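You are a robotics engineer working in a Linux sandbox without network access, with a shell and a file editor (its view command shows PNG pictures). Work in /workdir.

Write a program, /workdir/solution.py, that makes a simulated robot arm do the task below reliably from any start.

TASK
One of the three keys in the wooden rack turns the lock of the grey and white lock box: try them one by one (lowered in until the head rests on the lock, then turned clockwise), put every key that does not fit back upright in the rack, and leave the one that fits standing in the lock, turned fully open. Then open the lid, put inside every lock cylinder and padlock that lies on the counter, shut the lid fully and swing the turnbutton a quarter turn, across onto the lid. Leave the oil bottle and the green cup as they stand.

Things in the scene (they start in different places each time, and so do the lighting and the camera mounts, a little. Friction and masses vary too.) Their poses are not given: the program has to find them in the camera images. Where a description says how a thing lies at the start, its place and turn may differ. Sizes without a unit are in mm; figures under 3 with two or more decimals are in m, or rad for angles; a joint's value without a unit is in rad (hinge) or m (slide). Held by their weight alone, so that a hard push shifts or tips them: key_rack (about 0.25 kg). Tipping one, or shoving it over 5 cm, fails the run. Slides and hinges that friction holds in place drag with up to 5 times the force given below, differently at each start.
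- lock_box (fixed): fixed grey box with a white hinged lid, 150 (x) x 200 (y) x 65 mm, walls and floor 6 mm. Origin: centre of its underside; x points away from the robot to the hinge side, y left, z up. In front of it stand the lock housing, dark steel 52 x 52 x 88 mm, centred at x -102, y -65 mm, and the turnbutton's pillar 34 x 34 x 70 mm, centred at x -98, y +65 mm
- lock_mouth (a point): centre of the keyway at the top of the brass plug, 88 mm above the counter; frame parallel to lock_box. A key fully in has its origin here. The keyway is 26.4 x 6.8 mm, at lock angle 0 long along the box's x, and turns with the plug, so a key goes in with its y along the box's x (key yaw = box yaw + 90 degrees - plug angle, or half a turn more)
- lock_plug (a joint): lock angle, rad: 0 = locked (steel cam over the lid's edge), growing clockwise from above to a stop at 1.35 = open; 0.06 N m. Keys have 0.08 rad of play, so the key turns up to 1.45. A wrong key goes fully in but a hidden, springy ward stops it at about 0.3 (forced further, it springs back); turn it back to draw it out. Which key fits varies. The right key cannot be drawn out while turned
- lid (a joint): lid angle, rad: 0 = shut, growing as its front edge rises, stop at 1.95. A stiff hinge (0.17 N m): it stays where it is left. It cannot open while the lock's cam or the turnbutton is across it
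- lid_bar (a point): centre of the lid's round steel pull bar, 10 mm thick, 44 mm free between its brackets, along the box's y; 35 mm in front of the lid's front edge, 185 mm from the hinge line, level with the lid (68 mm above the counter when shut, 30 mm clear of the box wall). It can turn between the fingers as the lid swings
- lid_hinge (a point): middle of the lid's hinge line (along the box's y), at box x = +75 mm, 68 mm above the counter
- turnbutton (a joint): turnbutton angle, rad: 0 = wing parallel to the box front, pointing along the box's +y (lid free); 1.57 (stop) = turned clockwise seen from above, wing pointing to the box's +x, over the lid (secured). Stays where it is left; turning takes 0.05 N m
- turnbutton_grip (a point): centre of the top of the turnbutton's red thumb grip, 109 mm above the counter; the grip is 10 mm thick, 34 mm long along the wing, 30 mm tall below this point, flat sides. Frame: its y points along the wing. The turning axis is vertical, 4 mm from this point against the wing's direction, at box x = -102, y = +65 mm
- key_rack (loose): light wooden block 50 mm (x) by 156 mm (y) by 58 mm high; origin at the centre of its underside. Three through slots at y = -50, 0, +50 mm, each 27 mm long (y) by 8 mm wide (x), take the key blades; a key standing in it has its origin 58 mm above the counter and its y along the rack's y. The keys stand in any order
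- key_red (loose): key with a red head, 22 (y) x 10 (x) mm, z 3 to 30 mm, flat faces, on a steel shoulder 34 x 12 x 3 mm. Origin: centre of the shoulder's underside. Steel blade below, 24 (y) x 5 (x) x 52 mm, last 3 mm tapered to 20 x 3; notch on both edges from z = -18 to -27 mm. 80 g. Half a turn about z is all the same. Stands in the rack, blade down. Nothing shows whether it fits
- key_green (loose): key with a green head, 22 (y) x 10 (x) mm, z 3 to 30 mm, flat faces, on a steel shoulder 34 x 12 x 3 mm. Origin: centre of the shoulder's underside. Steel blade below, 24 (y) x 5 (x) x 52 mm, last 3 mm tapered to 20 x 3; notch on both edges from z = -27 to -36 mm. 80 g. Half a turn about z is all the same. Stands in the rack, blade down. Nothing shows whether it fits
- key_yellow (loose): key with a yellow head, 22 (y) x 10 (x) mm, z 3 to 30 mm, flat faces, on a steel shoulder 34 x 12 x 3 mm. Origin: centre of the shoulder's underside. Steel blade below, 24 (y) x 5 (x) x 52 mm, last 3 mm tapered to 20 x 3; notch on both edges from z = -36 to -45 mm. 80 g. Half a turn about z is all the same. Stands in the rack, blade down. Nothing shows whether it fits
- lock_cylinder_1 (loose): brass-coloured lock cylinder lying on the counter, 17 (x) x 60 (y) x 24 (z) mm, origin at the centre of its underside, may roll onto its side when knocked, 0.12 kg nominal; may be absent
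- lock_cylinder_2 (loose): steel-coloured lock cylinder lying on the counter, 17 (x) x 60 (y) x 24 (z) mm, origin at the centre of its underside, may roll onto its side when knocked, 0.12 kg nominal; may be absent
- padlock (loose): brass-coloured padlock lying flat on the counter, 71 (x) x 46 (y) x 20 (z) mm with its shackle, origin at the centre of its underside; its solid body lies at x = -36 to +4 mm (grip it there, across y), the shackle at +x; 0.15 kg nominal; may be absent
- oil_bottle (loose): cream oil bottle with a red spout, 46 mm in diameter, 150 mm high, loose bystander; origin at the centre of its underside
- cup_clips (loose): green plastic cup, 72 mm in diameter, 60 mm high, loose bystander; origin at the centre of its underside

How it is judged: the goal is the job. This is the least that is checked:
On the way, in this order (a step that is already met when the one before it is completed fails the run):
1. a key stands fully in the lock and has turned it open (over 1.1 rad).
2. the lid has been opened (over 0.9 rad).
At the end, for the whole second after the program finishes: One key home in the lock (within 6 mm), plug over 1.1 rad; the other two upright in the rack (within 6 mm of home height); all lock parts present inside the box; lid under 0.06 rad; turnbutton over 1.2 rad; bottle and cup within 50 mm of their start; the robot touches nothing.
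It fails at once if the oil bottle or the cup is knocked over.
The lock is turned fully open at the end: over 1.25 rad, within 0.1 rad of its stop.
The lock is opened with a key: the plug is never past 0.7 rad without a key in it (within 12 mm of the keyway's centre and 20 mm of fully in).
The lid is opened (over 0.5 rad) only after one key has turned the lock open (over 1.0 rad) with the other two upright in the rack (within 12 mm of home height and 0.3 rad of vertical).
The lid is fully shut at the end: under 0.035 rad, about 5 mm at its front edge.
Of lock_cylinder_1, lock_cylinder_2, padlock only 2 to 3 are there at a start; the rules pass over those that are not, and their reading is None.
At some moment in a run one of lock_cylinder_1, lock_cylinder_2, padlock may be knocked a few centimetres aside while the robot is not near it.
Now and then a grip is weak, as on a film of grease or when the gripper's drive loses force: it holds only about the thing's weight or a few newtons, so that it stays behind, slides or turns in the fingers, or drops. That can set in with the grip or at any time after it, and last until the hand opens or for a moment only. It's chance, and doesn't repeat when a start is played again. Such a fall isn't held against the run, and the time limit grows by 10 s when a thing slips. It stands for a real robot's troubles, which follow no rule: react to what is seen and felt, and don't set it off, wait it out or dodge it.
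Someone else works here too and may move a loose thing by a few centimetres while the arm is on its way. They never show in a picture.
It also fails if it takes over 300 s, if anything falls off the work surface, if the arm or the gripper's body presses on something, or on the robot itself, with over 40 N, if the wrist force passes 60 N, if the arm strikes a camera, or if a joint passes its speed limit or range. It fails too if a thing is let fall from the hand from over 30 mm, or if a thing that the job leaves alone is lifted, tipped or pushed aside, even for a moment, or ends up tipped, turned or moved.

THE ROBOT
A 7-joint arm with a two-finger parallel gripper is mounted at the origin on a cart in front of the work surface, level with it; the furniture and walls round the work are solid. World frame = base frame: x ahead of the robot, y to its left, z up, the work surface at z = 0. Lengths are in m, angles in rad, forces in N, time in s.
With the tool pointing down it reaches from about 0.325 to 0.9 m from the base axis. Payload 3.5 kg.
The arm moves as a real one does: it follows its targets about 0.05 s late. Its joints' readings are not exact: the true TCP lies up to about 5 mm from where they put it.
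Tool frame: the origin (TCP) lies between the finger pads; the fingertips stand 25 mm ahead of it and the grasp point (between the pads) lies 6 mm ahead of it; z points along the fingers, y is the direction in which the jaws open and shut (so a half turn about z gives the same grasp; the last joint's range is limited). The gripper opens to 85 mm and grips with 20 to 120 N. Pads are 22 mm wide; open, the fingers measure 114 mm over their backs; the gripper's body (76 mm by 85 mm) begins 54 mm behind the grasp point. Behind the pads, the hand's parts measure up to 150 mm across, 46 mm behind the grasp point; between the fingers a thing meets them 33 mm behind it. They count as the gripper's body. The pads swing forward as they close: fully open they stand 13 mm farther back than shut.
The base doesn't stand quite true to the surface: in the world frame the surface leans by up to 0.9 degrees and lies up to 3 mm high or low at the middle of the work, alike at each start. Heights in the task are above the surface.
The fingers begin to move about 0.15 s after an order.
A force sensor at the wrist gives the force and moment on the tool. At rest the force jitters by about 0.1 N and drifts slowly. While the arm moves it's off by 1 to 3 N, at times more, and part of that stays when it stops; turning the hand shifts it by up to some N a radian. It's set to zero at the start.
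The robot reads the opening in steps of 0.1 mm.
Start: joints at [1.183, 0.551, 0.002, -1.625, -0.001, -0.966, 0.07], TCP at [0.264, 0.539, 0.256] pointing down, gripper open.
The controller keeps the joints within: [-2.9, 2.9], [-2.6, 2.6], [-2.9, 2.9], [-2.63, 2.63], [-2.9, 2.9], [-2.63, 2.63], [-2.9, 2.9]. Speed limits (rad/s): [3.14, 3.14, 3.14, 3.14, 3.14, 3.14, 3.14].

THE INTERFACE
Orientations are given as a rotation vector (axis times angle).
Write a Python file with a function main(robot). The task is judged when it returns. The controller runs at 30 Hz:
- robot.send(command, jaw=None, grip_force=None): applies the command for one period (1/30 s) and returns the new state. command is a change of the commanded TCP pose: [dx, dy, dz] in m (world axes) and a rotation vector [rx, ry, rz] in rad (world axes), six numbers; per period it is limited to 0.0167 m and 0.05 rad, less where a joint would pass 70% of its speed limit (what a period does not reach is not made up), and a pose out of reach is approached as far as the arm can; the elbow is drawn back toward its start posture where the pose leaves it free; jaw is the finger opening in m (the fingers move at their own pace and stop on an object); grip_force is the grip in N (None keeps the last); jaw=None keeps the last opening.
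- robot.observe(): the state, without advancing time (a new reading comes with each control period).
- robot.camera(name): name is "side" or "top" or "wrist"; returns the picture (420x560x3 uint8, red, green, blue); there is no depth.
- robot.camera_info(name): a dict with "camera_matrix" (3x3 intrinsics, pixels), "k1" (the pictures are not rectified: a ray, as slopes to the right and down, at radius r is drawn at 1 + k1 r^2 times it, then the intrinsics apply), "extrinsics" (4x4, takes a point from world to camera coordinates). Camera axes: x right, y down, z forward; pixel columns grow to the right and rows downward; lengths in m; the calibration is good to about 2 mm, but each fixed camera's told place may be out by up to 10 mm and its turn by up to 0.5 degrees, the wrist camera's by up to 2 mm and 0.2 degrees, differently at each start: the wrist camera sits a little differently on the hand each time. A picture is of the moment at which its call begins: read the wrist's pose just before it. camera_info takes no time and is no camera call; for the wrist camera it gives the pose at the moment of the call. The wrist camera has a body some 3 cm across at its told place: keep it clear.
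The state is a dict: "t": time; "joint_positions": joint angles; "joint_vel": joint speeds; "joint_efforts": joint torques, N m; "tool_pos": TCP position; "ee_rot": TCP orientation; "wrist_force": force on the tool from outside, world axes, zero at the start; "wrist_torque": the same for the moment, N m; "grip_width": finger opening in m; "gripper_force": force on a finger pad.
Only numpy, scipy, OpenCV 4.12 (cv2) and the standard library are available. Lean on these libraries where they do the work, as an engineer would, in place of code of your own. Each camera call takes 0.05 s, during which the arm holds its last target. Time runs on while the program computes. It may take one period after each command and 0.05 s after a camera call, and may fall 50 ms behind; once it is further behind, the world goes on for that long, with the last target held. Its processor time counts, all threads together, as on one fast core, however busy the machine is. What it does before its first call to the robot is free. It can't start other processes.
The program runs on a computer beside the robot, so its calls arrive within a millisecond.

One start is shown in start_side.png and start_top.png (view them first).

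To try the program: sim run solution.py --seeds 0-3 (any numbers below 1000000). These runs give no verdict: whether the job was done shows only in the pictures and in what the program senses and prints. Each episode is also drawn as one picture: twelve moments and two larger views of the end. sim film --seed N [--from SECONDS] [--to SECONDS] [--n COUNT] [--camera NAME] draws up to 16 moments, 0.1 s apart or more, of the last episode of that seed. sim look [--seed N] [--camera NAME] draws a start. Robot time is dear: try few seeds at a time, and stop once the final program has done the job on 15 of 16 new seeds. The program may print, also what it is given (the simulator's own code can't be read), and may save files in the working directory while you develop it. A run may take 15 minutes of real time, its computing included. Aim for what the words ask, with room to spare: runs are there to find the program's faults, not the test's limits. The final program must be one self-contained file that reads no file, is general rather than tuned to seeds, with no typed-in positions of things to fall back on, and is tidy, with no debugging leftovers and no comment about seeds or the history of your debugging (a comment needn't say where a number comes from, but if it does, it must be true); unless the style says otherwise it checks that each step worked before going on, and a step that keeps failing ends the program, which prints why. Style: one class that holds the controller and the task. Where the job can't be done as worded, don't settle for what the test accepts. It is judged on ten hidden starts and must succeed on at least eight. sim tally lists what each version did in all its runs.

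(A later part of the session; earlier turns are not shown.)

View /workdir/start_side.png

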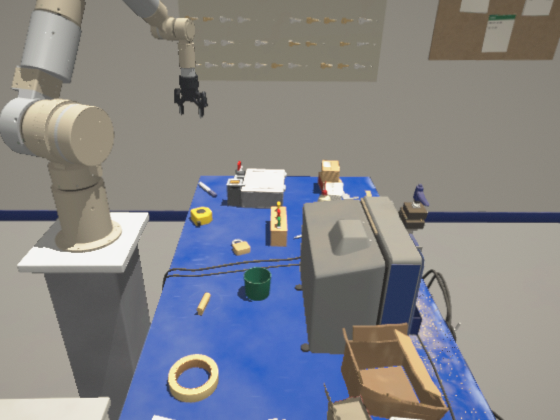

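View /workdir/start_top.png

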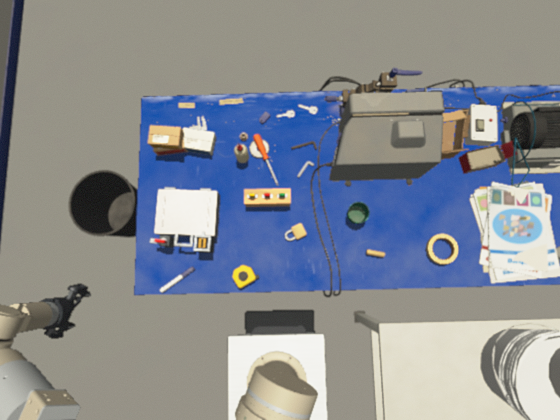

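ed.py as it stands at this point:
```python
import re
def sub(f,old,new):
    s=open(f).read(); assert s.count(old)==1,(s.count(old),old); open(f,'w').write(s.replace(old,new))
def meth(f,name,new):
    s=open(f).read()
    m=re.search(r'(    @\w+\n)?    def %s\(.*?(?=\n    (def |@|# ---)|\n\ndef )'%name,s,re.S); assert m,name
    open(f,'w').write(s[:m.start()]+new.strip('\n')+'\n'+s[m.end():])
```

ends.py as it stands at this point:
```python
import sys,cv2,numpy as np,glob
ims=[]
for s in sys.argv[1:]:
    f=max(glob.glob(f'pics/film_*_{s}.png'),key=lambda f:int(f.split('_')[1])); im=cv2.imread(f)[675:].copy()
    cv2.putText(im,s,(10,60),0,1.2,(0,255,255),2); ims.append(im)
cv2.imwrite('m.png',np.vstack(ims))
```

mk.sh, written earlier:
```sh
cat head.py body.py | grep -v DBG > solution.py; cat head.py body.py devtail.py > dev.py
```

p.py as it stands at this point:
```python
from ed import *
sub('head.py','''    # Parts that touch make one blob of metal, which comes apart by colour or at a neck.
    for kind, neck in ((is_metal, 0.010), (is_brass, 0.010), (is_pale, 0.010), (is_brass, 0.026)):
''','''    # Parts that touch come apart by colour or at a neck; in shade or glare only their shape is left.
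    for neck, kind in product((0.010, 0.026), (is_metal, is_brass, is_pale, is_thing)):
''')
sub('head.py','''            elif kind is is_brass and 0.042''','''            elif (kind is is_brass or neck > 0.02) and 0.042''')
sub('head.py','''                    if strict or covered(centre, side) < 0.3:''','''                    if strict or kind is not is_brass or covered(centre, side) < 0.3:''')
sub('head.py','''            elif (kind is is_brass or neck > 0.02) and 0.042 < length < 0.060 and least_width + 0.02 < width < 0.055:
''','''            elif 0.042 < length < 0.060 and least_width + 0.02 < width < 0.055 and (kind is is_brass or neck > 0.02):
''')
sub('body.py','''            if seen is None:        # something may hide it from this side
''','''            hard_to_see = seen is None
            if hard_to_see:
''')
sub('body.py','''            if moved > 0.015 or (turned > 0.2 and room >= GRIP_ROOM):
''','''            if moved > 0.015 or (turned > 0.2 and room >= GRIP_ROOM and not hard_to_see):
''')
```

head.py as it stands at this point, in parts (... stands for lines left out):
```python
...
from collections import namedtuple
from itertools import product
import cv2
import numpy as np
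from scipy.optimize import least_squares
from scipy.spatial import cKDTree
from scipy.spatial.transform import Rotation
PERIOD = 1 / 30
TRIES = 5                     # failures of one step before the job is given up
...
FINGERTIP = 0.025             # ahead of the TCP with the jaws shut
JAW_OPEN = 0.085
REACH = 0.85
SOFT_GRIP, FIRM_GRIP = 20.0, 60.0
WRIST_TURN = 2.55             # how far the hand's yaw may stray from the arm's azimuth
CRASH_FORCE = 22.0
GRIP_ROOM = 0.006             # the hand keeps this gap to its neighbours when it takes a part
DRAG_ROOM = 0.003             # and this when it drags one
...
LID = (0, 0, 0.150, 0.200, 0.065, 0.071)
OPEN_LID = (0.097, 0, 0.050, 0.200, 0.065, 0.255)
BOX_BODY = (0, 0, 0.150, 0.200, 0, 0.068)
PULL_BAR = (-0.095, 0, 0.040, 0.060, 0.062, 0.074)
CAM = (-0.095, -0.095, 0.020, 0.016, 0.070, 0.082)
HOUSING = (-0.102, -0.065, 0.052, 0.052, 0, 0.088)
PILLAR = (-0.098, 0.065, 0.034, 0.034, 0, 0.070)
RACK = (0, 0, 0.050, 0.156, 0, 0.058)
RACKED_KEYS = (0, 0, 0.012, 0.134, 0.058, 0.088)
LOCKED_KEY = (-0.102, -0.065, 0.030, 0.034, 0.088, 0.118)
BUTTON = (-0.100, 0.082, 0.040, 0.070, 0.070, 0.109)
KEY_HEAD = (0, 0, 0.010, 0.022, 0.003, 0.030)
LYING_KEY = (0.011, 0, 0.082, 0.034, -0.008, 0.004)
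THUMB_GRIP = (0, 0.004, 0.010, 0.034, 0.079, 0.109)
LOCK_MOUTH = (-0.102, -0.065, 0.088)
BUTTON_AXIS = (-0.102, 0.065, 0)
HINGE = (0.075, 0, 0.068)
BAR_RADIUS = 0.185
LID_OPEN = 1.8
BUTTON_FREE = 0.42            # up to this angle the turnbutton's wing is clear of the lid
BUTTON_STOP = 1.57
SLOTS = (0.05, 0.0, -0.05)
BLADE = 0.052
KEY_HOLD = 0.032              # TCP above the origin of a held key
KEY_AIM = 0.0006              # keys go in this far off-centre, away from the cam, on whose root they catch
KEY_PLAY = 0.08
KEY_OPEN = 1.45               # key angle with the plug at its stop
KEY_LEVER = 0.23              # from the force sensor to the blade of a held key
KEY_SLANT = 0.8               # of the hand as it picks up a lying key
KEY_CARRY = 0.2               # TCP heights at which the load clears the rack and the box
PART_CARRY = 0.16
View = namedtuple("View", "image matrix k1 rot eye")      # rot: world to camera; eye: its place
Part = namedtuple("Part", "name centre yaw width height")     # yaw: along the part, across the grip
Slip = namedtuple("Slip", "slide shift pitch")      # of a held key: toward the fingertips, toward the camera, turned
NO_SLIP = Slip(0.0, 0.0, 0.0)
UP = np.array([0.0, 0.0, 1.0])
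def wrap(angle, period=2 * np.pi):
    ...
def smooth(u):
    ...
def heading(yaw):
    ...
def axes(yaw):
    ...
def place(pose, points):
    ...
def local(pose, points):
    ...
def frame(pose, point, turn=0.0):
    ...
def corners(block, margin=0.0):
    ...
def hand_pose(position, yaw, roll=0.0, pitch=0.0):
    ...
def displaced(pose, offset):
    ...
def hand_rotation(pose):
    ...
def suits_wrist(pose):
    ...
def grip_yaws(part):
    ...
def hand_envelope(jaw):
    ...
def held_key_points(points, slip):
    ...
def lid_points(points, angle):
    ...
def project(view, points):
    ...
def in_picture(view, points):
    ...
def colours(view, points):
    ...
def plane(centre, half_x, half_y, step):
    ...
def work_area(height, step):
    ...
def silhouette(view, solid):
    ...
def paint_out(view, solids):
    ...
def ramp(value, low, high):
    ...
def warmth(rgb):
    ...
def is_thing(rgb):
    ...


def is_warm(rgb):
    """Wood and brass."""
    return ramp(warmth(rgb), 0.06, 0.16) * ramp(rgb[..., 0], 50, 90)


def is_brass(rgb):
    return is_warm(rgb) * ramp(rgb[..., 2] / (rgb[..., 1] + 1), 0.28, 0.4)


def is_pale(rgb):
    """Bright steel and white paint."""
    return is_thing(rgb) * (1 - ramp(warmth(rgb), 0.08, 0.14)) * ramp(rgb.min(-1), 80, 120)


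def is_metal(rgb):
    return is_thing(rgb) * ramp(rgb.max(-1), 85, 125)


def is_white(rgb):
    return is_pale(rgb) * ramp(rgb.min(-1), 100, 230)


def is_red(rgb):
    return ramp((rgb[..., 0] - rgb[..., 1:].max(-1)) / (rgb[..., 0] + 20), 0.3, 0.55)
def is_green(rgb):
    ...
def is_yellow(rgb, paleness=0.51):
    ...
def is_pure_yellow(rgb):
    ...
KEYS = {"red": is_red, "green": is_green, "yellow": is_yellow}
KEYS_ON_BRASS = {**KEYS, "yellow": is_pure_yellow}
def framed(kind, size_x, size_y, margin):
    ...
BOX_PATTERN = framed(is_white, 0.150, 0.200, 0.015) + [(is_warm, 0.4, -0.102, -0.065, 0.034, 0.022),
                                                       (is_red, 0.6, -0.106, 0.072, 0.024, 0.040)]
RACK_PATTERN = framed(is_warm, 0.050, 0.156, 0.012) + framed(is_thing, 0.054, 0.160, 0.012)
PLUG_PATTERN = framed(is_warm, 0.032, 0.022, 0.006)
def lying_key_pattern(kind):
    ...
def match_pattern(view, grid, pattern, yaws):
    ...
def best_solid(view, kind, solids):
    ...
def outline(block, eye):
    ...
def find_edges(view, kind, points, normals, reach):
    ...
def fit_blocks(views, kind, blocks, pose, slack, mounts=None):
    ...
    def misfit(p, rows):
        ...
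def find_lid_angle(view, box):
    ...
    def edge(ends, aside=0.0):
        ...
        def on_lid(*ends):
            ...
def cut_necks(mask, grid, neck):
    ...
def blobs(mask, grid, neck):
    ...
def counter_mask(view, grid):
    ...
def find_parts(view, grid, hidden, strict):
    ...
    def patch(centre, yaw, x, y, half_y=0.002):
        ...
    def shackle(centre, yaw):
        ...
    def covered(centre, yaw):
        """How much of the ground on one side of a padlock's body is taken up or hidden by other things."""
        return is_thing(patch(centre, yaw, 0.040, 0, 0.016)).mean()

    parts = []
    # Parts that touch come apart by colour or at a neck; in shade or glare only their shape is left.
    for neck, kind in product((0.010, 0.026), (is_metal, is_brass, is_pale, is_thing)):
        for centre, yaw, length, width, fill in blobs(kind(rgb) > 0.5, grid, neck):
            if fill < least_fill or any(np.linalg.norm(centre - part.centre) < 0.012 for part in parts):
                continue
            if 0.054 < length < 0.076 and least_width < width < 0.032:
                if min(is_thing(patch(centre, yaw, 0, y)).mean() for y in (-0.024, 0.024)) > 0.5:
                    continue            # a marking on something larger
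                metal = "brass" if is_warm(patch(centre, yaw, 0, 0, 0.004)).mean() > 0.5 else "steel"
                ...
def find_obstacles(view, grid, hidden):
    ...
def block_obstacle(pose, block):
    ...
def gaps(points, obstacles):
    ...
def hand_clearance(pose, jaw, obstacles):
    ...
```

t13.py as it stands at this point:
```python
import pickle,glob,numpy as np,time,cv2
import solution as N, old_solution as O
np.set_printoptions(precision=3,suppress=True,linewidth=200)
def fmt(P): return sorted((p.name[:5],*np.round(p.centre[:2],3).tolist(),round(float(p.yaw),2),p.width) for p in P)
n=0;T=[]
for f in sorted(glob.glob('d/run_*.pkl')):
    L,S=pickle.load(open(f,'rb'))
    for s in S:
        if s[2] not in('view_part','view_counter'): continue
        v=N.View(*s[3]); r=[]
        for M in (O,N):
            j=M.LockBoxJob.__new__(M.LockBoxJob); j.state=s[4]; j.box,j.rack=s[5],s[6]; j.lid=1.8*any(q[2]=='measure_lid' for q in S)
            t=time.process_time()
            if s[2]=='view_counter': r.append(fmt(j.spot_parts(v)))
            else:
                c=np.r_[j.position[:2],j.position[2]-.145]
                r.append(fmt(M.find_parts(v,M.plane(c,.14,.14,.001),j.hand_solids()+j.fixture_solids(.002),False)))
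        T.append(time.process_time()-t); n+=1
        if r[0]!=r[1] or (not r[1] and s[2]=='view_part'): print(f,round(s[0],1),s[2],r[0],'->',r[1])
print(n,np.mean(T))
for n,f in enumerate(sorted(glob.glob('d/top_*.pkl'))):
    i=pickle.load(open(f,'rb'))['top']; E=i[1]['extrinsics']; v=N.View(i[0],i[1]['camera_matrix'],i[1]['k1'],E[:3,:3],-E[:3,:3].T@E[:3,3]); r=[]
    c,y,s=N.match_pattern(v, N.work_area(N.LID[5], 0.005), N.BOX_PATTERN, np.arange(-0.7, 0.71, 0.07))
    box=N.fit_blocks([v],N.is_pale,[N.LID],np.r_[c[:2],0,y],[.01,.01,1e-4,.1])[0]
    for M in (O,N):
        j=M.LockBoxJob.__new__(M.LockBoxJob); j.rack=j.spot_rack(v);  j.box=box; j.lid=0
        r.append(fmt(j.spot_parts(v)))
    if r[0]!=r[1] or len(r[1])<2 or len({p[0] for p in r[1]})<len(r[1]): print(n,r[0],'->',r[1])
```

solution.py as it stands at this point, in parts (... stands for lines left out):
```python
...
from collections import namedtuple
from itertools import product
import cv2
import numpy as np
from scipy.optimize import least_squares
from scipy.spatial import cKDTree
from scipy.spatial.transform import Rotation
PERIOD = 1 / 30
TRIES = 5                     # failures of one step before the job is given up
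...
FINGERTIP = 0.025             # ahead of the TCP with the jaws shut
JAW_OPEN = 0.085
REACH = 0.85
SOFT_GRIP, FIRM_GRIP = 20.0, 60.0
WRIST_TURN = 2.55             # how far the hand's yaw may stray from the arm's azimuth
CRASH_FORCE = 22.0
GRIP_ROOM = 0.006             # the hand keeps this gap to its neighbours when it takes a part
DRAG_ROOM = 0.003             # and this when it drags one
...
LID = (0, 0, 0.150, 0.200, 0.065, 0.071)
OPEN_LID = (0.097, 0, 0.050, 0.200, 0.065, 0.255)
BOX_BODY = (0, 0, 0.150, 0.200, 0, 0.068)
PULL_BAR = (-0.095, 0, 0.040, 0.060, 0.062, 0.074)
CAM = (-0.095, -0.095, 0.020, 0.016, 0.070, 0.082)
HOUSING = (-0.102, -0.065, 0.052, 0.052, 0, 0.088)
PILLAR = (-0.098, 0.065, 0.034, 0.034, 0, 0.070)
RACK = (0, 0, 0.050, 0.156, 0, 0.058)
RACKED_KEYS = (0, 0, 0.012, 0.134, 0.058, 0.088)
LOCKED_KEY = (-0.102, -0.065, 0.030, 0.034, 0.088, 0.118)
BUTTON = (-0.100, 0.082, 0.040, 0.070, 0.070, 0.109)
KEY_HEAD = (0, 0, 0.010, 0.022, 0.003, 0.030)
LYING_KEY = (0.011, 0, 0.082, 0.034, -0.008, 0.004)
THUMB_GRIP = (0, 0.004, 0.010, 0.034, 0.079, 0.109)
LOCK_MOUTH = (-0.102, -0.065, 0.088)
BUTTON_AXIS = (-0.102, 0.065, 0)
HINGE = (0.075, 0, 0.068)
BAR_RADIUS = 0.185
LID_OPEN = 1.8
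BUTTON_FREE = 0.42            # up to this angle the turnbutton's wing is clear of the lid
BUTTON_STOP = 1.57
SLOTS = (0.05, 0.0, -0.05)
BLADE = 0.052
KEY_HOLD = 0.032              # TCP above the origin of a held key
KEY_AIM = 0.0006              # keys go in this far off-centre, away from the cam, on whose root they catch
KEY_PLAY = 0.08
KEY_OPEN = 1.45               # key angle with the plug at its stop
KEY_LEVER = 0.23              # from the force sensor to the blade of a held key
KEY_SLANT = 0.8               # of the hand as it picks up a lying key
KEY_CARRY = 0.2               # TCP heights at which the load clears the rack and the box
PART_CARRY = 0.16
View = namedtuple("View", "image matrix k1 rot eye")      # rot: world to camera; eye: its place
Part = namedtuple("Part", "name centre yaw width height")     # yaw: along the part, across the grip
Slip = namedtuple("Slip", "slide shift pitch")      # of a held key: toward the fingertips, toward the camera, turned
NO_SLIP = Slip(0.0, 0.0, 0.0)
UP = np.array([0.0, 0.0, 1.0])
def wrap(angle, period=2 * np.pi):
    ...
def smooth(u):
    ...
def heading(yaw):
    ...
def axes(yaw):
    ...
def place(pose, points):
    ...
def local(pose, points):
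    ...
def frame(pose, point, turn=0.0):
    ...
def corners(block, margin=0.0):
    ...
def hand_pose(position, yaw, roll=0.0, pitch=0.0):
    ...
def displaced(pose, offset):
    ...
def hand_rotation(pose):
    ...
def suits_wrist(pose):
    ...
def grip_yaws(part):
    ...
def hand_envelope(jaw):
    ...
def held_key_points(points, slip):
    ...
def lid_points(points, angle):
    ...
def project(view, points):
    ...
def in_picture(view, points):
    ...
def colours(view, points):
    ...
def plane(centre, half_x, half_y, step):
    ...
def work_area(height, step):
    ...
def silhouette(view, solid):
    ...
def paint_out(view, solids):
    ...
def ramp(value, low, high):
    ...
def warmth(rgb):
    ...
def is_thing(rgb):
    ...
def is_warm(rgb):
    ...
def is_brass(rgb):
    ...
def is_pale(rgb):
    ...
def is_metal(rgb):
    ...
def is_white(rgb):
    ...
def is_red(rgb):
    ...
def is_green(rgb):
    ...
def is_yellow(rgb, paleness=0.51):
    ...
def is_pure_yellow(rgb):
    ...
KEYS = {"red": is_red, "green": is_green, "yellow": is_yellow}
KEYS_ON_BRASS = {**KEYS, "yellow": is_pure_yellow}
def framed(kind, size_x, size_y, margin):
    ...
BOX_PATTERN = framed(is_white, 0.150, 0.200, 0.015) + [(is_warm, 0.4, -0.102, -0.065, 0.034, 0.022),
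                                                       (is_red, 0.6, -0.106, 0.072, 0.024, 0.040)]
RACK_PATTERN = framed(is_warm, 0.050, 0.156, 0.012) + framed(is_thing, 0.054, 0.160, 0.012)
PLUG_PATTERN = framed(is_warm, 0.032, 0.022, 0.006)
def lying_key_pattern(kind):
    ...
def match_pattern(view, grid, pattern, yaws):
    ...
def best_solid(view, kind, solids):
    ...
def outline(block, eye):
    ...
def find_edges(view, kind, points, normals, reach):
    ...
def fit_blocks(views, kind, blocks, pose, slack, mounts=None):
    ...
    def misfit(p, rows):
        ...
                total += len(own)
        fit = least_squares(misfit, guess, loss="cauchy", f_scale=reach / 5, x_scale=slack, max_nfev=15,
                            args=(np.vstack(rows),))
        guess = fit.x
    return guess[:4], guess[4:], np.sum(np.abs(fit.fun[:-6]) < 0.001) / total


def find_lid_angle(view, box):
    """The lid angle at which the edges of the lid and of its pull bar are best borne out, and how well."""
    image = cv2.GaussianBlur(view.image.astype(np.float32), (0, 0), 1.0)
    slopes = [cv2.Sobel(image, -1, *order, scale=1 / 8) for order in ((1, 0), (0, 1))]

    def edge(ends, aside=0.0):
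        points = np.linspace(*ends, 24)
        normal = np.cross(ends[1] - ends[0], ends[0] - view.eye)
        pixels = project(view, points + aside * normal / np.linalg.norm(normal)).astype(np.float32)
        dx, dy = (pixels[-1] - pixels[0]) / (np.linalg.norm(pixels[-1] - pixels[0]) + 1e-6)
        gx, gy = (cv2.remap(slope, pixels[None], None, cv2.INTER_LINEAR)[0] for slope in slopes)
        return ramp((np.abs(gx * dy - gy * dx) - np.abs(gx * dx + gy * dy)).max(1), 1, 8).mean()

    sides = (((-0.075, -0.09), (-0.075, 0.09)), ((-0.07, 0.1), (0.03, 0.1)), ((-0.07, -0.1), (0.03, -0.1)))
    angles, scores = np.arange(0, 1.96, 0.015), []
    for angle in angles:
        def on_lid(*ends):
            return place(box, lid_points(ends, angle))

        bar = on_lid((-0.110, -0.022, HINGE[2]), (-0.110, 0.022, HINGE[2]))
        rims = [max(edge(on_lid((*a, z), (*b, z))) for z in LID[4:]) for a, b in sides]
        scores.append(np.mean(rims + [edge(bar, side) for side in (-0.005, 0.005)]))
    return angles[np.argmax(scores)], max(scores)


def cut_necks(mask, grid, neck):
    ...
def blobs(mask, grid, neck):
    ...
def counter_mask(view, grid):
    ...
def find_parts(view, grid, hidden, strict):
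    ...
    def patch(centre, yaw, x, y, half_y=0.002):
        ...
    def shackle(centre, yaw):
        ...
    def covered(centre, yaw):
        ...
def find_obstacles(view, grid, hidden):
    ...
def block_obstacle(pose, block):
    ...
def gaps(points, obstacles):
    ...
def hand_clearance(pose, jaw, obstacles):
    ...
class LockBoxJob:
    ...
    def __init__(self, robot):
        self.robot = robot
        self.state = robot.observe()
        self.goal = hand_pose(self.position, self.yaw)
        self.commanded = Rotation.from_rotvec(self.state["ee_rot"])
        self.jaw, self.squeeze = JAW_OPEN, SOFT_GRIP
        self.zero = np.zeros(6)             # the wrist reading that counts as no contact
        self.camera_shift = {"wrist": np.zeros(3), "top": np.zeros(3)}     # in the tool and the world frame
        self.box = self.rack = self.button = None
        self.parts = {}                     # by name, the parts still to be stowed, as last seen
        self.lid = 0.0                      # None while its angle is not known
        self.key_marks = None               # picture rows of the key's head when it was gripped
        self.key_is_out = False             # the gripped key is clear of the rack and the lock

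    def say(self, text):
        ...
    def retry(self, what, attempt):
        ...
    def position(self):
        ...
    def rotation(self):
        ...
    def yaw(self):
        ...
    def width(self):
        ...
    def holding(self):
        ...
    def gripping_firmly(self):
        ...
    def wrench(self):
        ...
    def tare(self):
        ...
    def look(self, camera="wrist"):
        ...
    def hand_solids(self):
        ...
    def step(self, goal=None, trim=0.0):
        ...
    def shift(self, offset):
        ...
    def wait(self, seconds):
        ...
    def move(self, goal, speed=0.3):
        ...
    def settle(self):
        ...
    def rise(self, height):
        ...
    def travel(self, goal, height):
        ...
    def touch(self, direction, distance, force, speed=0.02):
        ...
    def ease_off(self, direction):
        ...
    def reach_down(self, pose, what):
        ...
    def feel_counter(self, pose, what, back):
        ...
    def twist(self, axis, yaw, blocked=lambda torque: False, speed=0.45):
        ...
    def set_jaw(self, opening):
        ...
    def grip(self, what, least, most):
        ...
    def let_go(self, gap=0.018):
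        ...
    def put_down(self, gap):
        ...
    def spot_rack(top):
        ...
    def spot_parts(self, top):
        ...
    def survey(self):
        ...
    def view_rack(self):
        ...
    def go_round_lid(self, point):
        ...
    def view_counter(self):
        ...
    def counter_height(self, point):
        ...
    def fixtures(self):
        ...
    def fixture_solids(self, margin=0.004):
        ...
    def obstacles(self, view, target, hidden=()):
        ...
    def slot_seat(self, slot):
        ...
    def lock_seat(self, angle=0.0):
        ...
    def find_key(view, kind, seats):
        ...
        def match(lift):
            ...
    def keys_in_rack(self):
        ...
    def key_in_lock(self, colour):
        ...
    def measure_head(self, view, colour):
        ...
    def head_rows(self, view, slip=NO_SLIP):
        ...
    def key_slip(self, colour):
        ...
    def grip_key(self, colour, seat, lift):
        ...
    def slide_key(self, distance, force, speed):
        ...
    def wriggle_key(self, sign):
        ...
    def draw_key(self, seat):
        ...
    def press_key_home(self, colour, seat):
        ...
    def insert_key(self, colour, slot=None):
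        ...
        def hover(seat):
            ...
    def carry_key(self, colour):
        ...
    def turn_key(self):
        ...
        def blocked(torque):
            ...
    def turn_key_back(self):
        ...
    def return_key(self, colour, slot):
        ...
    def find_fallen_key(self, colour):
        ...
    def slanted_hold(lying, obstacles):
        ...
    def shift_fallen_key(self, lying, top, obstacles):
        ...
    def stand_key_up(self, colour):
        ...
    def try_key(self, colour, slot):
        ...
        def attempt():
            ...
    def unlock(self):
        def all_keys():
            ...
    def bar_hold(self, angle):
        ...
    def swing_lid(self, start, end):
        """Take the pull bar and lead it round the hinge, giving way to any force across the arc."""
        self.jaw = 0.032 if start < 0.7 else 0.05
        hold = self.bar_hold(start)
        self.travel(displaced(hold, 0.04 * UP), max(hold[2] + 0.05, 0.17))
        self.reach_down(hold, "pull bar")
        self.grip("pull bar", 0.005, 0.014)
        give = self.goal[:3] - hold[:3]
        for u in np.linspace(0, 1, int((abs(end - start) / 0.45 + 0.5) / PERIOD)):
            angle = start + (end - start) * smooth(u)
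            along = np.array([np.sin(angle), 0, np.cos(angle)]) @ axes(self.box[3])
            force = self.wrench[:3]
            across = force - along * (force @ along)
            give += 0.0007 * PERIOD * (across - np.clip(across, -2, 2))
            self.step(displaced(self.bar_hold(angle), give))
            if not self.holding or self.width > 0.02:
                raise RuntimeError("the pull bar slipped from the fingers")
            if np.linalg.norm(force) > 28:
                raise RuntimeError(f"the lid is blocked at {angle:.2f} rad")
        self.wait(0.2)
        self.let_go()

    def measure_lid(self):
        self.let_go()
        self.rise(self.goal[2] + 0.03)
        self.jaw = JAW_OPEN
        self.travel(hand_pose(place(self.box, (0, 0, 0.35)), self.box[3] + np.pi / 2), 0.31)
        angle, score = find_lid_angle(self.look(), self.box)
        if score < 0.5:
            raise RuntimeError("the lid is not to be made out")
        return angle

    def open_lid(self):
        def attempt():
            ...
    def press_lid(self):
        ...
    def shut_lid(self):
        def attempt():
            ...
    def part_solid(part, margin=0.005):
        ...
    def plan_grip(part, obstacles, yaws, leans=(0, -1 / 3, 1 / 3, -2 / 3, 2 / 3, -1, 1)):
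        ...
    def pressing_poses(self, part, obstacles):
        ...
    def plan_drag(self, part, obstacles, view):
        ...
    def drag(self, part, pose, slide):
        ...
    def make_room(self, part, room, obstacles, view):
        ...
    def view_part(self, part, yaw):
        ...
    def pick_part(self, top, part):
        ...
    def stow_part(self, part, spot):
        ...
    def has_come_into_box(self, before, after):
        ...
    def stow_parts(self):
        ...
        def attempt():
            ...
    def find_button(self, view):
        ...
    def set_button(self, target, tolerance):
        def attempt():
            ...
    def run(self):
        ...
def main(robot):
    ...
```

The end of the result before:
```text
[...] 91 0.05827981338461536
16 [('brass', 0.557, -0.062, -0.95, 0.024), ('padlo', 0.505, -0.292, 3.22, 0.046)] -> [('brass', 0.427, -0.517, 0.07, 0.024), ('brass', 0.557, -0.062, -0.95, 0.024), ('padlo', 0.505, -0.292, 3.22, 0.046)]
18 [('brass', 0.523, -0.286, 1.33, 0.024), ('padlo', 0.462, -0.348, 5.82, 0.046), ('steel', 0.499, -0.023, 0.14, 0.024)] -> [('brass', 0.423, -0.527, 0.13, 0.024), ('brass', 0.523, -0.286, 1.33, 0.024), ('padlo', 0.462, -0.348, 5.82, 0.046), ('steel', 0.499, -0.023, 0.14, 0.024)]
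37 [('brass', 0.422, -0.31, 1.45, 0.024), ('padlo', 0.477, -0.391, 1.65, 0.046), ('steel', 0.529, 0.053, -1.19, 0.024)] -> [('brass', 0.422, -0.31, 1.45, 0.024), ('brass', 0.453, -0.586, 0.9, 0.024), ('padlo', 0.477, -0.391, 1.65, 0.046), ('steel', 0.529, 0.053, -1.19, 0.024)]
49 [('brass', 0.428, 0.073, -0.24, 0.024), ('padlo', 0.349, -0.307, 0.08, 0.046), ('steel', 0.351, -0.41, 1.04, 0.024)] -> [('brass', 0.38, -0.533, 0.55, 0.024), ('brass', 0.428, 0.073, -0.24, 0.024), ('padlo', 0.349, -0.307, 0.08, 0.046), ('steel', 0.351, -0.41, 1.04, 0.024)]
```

```bash
cd /workdir && cat > p.py <<'EOF'
from ed import *
sub('head.py','''    for neck, kind in product((0.010, 0.026), (is_metal, is_brass, is_pale, is_thing)):
''','''    for neck, kind in product((0.010, 0.026), (is_metal, is_brass, is_pale, is_shaded_metal)):
''')
sub('head.py','''def is_white(rgb):''','''def is_shaded_metal(rgb):
    return is_thing(rgb) * ramp(rgb.max(-1), 40, 60)


def is_white(rgb):''')
sub('head.py','''            if 0.054 < length < 0.076 and least_width < width < 0.032:
                if min(is_thing(patch(centre, yaw, 0, y)).mean() for y in (-0.024, 0.024)) > 0.5:
                    continue            # a marking on something larger
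''','''            if 0.054 < length < 0.076 and least_width < width < 0.032 and neck < 0.02:
                sides = [is_thing(patch(centre, yaw, 0, y)).mean() for y in (-0.024, 0.024)]
                ends = [is_thing(patch(centre, yaw, x, 0, 0.02)).mean() for x in (-0.044, 0.044)]
                if min(sides) > 0.5 or min(ends) > 0.2:
                    continue            # a marking on something larger, or a stretch of something longer
''')
EOF
python3 p.py; sh mk.sh; python3 t13.py
```

```text
d/run_5513.pkl 22.2 view_part [('steel', 0.401, -0.282, -1.44, 0.017)] -> [('steel', 0.401, -0.282, -1.44, 0.017), ('steel', 0.529, -0.286, -1.57, 0.017)]
d/run_5513.pkl 26.6 view_part [('steel', 0.402, -0.285, -1.44, 0.017)] -> [('steel', 0.402, -0.285, -1.44, 0.017), ('steel', 0.529, -0.28, 1.57, 0.017)]
d/run_5532.pkl 47.3 view_counter [('brass', 0.467, -0.379, -1.33, 0.024), ('steel', 0.421, 0.122, 0.0, 0.024), ('steel', 0.548, -0.44, 0.46, 0.024)] -> [('brass', 0.467, -0.379, -1.33, 0.024), ('steel', 0.548, -0.44, 0.46, 0.024)]
d/run_5532.pkl 63.7 view_counter [('brass', 0.467, -0.379, -1.33, 0.024), ('steel', 0.421, 0.122, 0.0, 0.024), ('steel', 0.565, -0.478, 0.46, 0.024)] -> [('brass', 0.467, -0.379, -1.33, 0.024), ('steel', 0.565, -0.478, 0.46, 0.024)]
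d/run_5532.pkl 80.3 view_counter [('brass', 0.467, -0.379, -1.33, 0.024), ('steel', 0.421, 0.122, 0.0, 0.024), ('steel', 0.565, -0.478, 0.46, 0.024)] -> [('brass', 0.467, -0.379, -1.33, 0.024), ('steel', 0.565, -0.478, 0.46, 0.024)]
d/run_5537.pkl 19.3 view_part [('brass', 0.484, -0.321, 1.41, 0.017)] -> [('brass', 0.484, -0.321, 1.41, 0.017), ('steel', 0.574, -0.244, 1.16, 0.024)]
d/run_5616.pkl 71.3 view_part [('steel', 0.486, -0.364, -0.42, 0.017)] -> [('steel', 0.486, -0.364, -0.42, 0.017), ('steel', 0.583, -0.257, -0.66, 0.024)]
d/run_5619.pkl 31.0 view_part [] -> [('steel', 0.488, 0.124, -0.98, 0.017)]
d/run_5619.pkl 41.1 view_part [('brass', 0.426, -0.523, -0.4, 0.024)] -> [('brass', 0.426, -0.523, -0.4, 0.024), ('padlo', 0.462, -0.419, 0.86, 0.046)]
91 0.06710450701098912
```

```bash
cd /workdir && cat > p.py <<'EOF'
from ed import *
sub('head.py','''ramp(rgb.max(-1), 40, 60)''','''ramp(rgb.max(-1), 40, 60) * (1 - is_green(rgb))''')
sub('head.py','''ends = [is_thing(''','''ends = [is_metal(''')
EOF
python3 p.py; sh mk.sh; python3 t13.py
cat > t14.py <<'EOF'
# exposure stress: re-detect with darker / brighter copies of stored pictures
import pickle,glob,numpy as np
import solution as N
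res={}
def gains(v):
    for g in (0.6,0.8,1.25,1.5): yield g,v._replace(image=np.clip(v.image*g,0,255).astype(np.uint8))
for f in sorted(glob.glob('d/run_*.pkl')):
    L,S=pickle.load(open(f,'rb'))
    for s in S:
        if s[2]!='view_part': continue
        v=N.View(*s[3]); j=N.LockBoxJob.__new__(N.LockBoxJob); j.state=s[4]; j.box,j.rack=s[5],s[6]; j.lid=1.8*any(q[2]=='measure_lid' for q in S)
        c=np.r_[j.position[:2],j.position[2]-.145]
        F=lambda v:N.find_parts(v,N.plane(c,.14,.14,.001),j.hand_solids()+j.fixture_solids(.002),False)
        P=F(v)
        if not P: continue
        p=min(P,key=lambda p:np.linalg.norm(p.centre-c))
        for g,w in gains(v):
            ok=any(np.linalg.norm(q.centre-p.centre)<.004 and (q.name=='padlock')==(p.name=='padlock') for q in F(w))
            res.setdefault((g,p.name),[]).append(ok)
print({k:f'{sum(x)}/{len(x)}' for k,x in sorted(res.items())})
EOF
python3 t14.py
```

```text
d/run_5532.pkl 47.3 view_counter [('brass', 0.467, -0.379, -1.33, 0.024), ('steel', 0.421, 0.122, 0.0, 0.024), ('steel', 0.548, -0.44, 0.46, 0.024)] -> [('brass', 0.467, -0.379, -1.33, 0.024), ('steel', 0.548, -0.44, 0.46, 0.024)]
d/run_5532.pkl 63.7 view_counter [('brass', 0.467, -0.379, -1.33, 0.024), ('steel', 0.421, 0.122, 0.0, 0.024), ('steel', 0.565, -0.478, 0.46, 0.024)] -> [('brass', 0.467, -0.379, -1.33, 0.024), ('steel', 0.565, -0.478, 0.46, 0.024)]
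d/run_5532.pkl 80.3 view_counter [('brass', 0.467, -0.379, -1.33, 0.024), ('steel', 0.421, 0.122, 0.0, 0.024), ('steel', 0.565, -0.478, 0.46, 0.024)] -> [('brass', 0.467, -0.379, -1.33, 0.024), ('steel', 0.565, -0.478, 0.46, 0.024)]
d/run_5619.pkl 31.0 view_part [] -> [('steel', 0.488, 0.124, -0.98, 0.017)]
d/run_5619.pkl 41.1 view_part [('brass', 0.426, -0.523, -0.4, 0.024)] -> [('brass', 0.426, -0.523, -0.4, 0.024), ('padlo', 0.462, -0.419, 0.86, 0.046)]
91 0.06603430976923076
{(0.6, 'brass cylinder'): '20/20', (0.6, 'padlock'): '22/22', (0.6, 'steel cylinder'): '16/17', (0.8, 'brass cylinder'): '20/20', (0.8, 'padlock'): '22/22', (0.8, 'steel cylinder'): '17/17', (1.25, 'brass cylinder'): '20/20', (1.25, 'padlock'): '22/22', (1.25, 'steel cylinder'): '17/17', (1.5, 'brass cylinder'): '17/20', (1.5, 'padlock'): '17/22', (1.5, 'steel cylinder'): '17/17'}
```

```bash
cd /workdir && cat > t15.py <<'EOF'
import pickle,glob,numpy as np,cv2
from solution import *
np.set_printoptions(precision=4,suppress=True,linewidth=200)
res={}
def gains(v):
    for g in (0.6,1.0,1.2,1.4): yield g,v._replace(image=np.clip(v.image*g,0,255).astype(np.uint8))
def add(k,x): res.setdefault(k,[]).append(x)
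for f in sorted(glob.glob('d/run_*.pkl')):
    L,S=pickle.load(open(f,'rb'))
    for s in S:
        v=View(*s[3]); j=LockBoxJob.__new__(LockBoxJob); j.state=s[4]; j.box,j.rack=s[5],s[6]
        if s[2]=='view_rack':
            ref=None
            def R(view):
                centre, yaw, _ = match_pattern(view, plane(place(s[6], (0, 0, RACK[5])), 0.16, 0.16, 0.003), RACK_PATTERN, s[6][3] + np.arange(-0.6, 0.61, 0.06))
                return fit_blocks([view], is_warm, [RACK], np.r_[centre[:2], s[6][2], yaw], [0.02, 0.02, 0.002, 0.1])
            r0=R(v)[0]; j.rack=r0; seats=[j.slot_seat(x) for x in SLOTS]; k0=[j.find_key(v,k,seats) for k in KEYS.values()]
            for g,w in gains(v):
                r,_,sh=R(w); add(('rack',g),sh>.5 and np.linalg.norm((r-r0)[:2])<.001)
                k=[j.find_key(w,k,seats) for k in KEYS.values()]; add(('keys',g),k==k0)
                if k!=k0: print(f,s[0],g,k0,k)
        if s[2]=='key_in_lock':
            A=np.arange(-0.1, 1.65, 0.03); seats=[j.lock_seat(a) for a in A]
            for c,k in KEYS_ON_BRASS.items():
                h0=j.find_key(v,k,seats)
                for g,w in gains(v):
                    h=j.find_key(w,k,seats); ok=(h is None)==(h0 is None) and (h is None or abs(h[0]-h0[0])<5 and h[1]==h0[1]); add(('lock',g),ok)
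                    if not ok: print(f,s[0],c,g,h0,h)
        if s[2]=='attempt':
            a0=j.find_button(v)
            for g,w in gains(v):
                try: add(('button',g),abs(j.find_button(w)-a0)<.07)
                except RuntimeError: add(('button',g),False)
        if s[2]=='measure_lid':
            a0=find_lid_angle(v,j.box)[0]
            for g,w in gains(v): a,sc=find_lid_angle(w,j.box); add(('lid',g),abs(a-a0)<.05 and sc>.5)
        if s[2] in('grip_key','key_slip'):
            c,r=np.rint(project(v,j.position+.015*j.rotation[:,2])).astype(int)
            col=max(KEYS,key=lambda k:KEYS[k](v.image[r-20:r+5,c-4:c+4].astype(float)).sum()); m0=j.measure_head(v,col)
            for g,w in gains(v):
                try: add(('head',g),abs(j.measure_head(w,col)[0]-m0[0])<1.2)
                except RuntimeError: add(('head',g),False)
print({k:f'{sum(x)}/{len(x)}' for k,x in sorted(res.items())})
EOF
python3 t15.py
```

```text
d/run_5686.pkl 90.5167 yellow 0.6 (51, np.float64(0.0)) None
{('button', 0.6): '16/16', ('button', 1.0): '16/16', ('button', 1.2): '16/16', ('button', 1.4): '16/16', ('head', 0.6): '107/111', ('head', 1.0): '111/111', ('head', 1.2): '111/111', ('head', 1.4): '111/111', ('keys', 0.6): '63/63', ('keys', 1.0): '63/63', ('keys', 1.2): '63/63', ('keys', 1.4): '63/63', ('lid', 0.6): '7/8', ('lid', 1.0): '8/8', ('lid', 1.2): '7/8', ('lid', 1.4): '6/8', ('lock', 0.6): '53/54', ('lock', 1.0): '54/54', ('lock', 1.2): '54/54', ('lock', 1.4): '54/54', ('rack', 0.6): '63/63', ('rack', 1.0): '63/63', ('rack', 1.2): '61/63', ('rack', 1.4): '29/63'}
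```

```bash
cd /workdir && cat > p.py <<'EOF'
from ed import *
sub('head.py','''def is_brass(rgb):''','''def is_wood(rgb):
    """Wood, also where glare washes it out."""
    return np.maximum(is_warm(rgb), ramp(rgb[..., :2].min(-1), 225, 245))


def is_brass(rgb):''')
s=open('body.py').read(); print(s.count('is_warm, [RACK]')); open('body.py','w').write(s.replace('[view], is_warm, [RACK]','[view], is_wood, [RACK]'))
sub('t15.py','fit_blocks([view], is_warm','fit_blocks([view], is_wood')
sub('t15.py',"add(('lid',g),abs(a-a0)<.05 and sc>.5)","add(('lid',g),abs(a-a0)<.05 and sc>.5); print('lid',f,g,round(a,2),round(sc,2))")
sub('t15.py',"r0=R(v)[0];","r0=R(v)[0]; add(('same',0),np.linalg.norm(r0-fit_blocks([v],is_warm,[RACK],r0,[0.02, 0.02, 0.002, 0.1])[0])<.0015);")
EOF
python3 p.py; sh mk.sh; python3 t15.py
```

```text
3
lid d/run_5460.pkl 0.6 1.8 0.8
lid d/run_5460.pkl 1.0 1.8 0.82
lid d/run_5460.pkl 1.2 1.8 0.82
lid d/run_5460.pkl 1.4 1.8 0.83
lid d/run_5475.pkl 0.6 1.8 0.68
lid d/run_5475.pkl 1.0 1.8 0.76
lid d/run_5475.pkl 1.2 1.78 0.71
lid d/run_5475.pkl 1.4 0.03 0.67
lid d/run_5500.pkl 0.6 1.78 0.73
lid d/run_5500.pkl 1.0 1.78 0.77
lid d/run_5500.pkl 1.2 1.78 0.78
lid d/run_5500.pkl 1.4 1.78 0.76
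lid d/run_5540.pkl 0.6 1.74 0.67
lid d/run_5540.pkl 1.0 1.8 0.71
lid d/run_5540.pkl 1.2 1.74 0.7
lid d/run_5540.pkl 1.4 1.74 0.69
lid d/run_5594.pkl 0.6 1.8 0.72
lid d/run_5594.pkl 1.0 1.8 0.76
lid d/run_5594.pkl 1.2 1.8 0.75
lid d/run_5594.pkl 1.4 1.8 0.73
lid d/run_5616.pkl 0.6 1.74 0.67
lid d/run_5616.pkl 1.0 1.74 0.7
lid d/run_5616.pkl 1.2 1.74 0.71
lid d/run_5616.pkl 1.4 1.74 0.71
d/run_5686.pkl 90.5167 yellow 0.6 (51, np.float64(0.0)) None
lid d/run_5686.pkl 0.6 1.8 0.76
lid d/run_5686.pkl 1.0 1.8 0.8
lid d/run_5686.pkl 1.2 1.76 0.77
lid d/run_5686.pkl 1.4 1.76 0.76
lid d/run_5807.pkl 0.6 1.8 0.77
lid d/run_5807.pkl 1.0 1.8 0.85
lid d/run_5807.pkl 1.2 1.8 0.83
lid d/run_5807.pkl 1.4 1.8 0.81
{('button', 0.6): '16/16', ('button', 1.0): '16/16', ('button', 1.2): '16/16', ('button', 1.4): '16/16', ('head', 0.6): '107/111', ('head', 1.0): '111/111', ('head', 1.2): '111/111', ('head', 1.4): '111/111', ('keys', 0.6): '63/63', ('keys', 1.0): '63/63', ('keys', 1.2): '63/63', ('keys', 1.4): '63/63', ('lid', 0.6): '7/8', ('lid', 1.0): '8/8', ('lid', 1.2): '7/8', ('lid', 1.4): '6/8', ('lock', 0.6): '53/54', ('lock', 1.0): '54/54', ('lock', 1.2): '54/54', ('lock', 1.4): '54/54', ('rack', 0.6): '63/63', ('rack', 1.0): '63/63', ('rack', 1.2): '63/63', ('rack', 1.4): '63/63', ('same', 0): '63/63'}
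```

```bash
cd /workdir && cat > p.py <<'EOF'
from ed import *
sub('head.py','''def find_lid_angle(view, box):
    """The lid angle at which the edges of the lid and of its pull bar are best borne out, and how well."""
''','''def find_lid_angle(view, box, expected):
    """The lid angle at which the edges of the lid and of its pull bar are best borne out, and how well.

    The open box's rim has much the outline of a shut lid, so close calls go to the expected angle.
    """
''')
sub('head.py','''    return angles[np.argmax(scores)], max(scores)
''','''    best = np.argmax(scores + 0.15 * (np.abs(angles - expected) < 0.2))
    return angles[best], scores[best]
''')
sub('body.py','''find_lid_angle(self.look(), self.box)''','''find_lid_angle(self.look(), self.box, self.lid_led_to)''')
sub('body.py','''        self.key_marks = None ''','''        self.lid_led_to = 0.0               # its angle when the hand last had hold of it
        self.key_marks = None ''')
sub('body.py','''                raise RuntimeError("the pull bar slipped from the fingers")
''','''                raise RuntimeError("the pull bar slipped from the fingers")
            self.lid_led_to = angle
''')
sub('t15.py','find_lid_angle(v,j.box)','find_lid_angle(v,j.box,1.8)')
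sub('t15.py','find_lid_angle(w,j.box)','find_lid_angle(w,j.box,1.8)')
EOF
python3 p.py; sh mk.sh; python3 t15.py | grep 5475;  sim run solution.py --seeds 108,109,111,112; python3 ends.py 108 109 111 112
```

View /workdir/m.png

```text
lid d/run_5475.pkl 0.6 1.8 0.68
lid d/run_5475.pkl 1.0 1.8 0.76
lid d/run_5475.pkl 1.2 1.78 0.71
lid d/run_5475.pkl 1.4 1.74 0.67
seed 108: ran (140.3 s, 1.88 s of it while the program computed)
  peaks (forces smoothed over 0.04 s; joint_speed as a share of its limit): {'wrist_N': 17.82, 'joint_speed': 0.5}; upsets: ['lock_cylinder_1 was moved 27 mm at 52.7 s', 'lock_cylinder_2 knocked at 57.6 s']
  printed:
    [  8.3 s] the box stands at x 0.562, y 0.320, turned -0.06 rad; on the counter: brass cylinder, steel cylinder, padlock
    [ 31.6 s] the red key fits
    [ 48.5 s] the lid is open
    [ 70.5 s] the padlock is in the box
    [ 89.5 s] the brass cylinder is in the box
    [ 98.4 s] the pads press the steel cylinder with only 4 N
    [110.2 s] the steel cylinder is in the box
    [126.5 s] the lid is shut
    [138.9 s] the turnbutton is across the lid: the job is done
seed 109: ran (119.13 s, 1.48 s of it while the program computed)
  peaks (forces smoothed over 0.04 s; joint_speed as a share of its limit): {'wrist_N': 20.69, 'joint_speed': 0.48}
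  printed:
    [  8.4 s] the box stands at x 0.575, y 0.296, turned -0.07 rad; on the counter: brass cylinder, padlock
    [ 18.1 s] the pads press the key's head with only 6 N
    [ 32.1 s] the red key fits
    [ 49.2 s] the lid is open
    [ 69.8 s] the padlock is in the box
    [ 89.6 s] the brass cylinder is in the box
    [105.8 s] the lid is shut
    [117.8 s] the turnbutton is across the lid: the job is done
seed 111: stopped at 300.01 s: out of time (300.01 s, 6.45 s of it while the program computed)
  peaks (forces smoothed over 0.04 s; joint_speed as a share of its limit): {'wrist_N': 16.48, 'joint_speed': 0.48}; upsets: ['lock_cylinder_1 knocked at 13.7 s']
  printed:
    [  8.4 s] the box stands at x 0.579, y 0.282, turned 0.06 rad; on the counter: brass cylinder, steel cylinder
    [ 28.2 s] the red key does not fit
    [ 57.1 s] the green key does not fit
    [ 89.3 s] the yellow key fits
    [106.1 s] the lid is open
    [111.7 s] dragging the brass cylinder 70 mm into the clear
    [124.0 s] dragging the brass cylinder 50 mm into the clear
    [135.9 s] dragging the brass cylinder 40 mm into the clear
    [146.8 s] dragging the brass cylinder 40 mm into the clear
    [154.8 s] stow the lock parts: the brass cylinder does not come within the hand's grasp
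    [162.3 s] dragging the brass cylinder 50 mm into the clear
    [173.6 s] dragging the brass cylinder 40 mm into the clear
    [184.6 s] dragging the brass cylinder 40 mm into the clear
    [195.6 s] dragging the brass cylinder 40 mm into the clear
    [203.5 s] stow the lock parts: the brass cylinder does not come within the hand's grasp
    [211.3 s] dragging the brass cylinder 40 mm into the clear
    [222.0 s] dragging the brass cylinder 40 mm into the clear
    [232.8 s] dragging the brass cylinder 40 mm into the clear
    [243.4 s] dragging the brass cylinder 40 mm into the clear
    [251.3 s] stow the lock parts: the brass cylinder does not come within the hand's grasp
    [258.9 s] dragging the brass cylinder 40 mm into the clear
    [269.9 s] dragging the brass cylinder 40 mm into the clear
    [281.0 s] dragging the brass cylinder 40 mm into the clear
    [291.5 s] dragging the brass cylinder 40 mm into the clear
    [299.5 s] stow the lock parts: the brass cylinder does not come within the hand's grasp
seed 112: ran (170.23 s, 1.83 s of it while the program computed)
  peaks (forces smoothed over 0.04 s; joint_speed as a share of its limit): {'wrist_N': 23.2, 'joint_speed': 0.51}; upsets: ['lock_cylinder_1 knocked at 57.4 s']
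  printed:
    [  8.5 s] the box stands at x 0.536, y 0.279, turned -0.19 rad; on the counter: steel cylinder, brass cylinder, padlock
    [ 18.5 s] the pads press the key's head with only 2 N
    [ 29.5 s] the red key does not fit
    [ 61.9 s] the yellow key fits
    [ 78.6 s] the lid is open
    [ 99.8 s] the padlock is in the box
    [120.2 s] the steel cylinder is in the box
    [129.5 s] the pads press the brass cylinder with only 3 N
    [140.4 s] the brass cylinder is in the box
    [157.1 s] the lid is shut
    [168.9 s] the turnbutton is across the lid: the job is done
seed 108 drawn, picture: /workdir/pics/film_120_108.png
seed 109 drawn, picture: /workdir/pics/film_120_109.png
seed 111 drawn, picture: /workdir/pics/film_120_111.png
seed 112 drawn, picture: /workdir/pics/film_120_112.png
4 run
```

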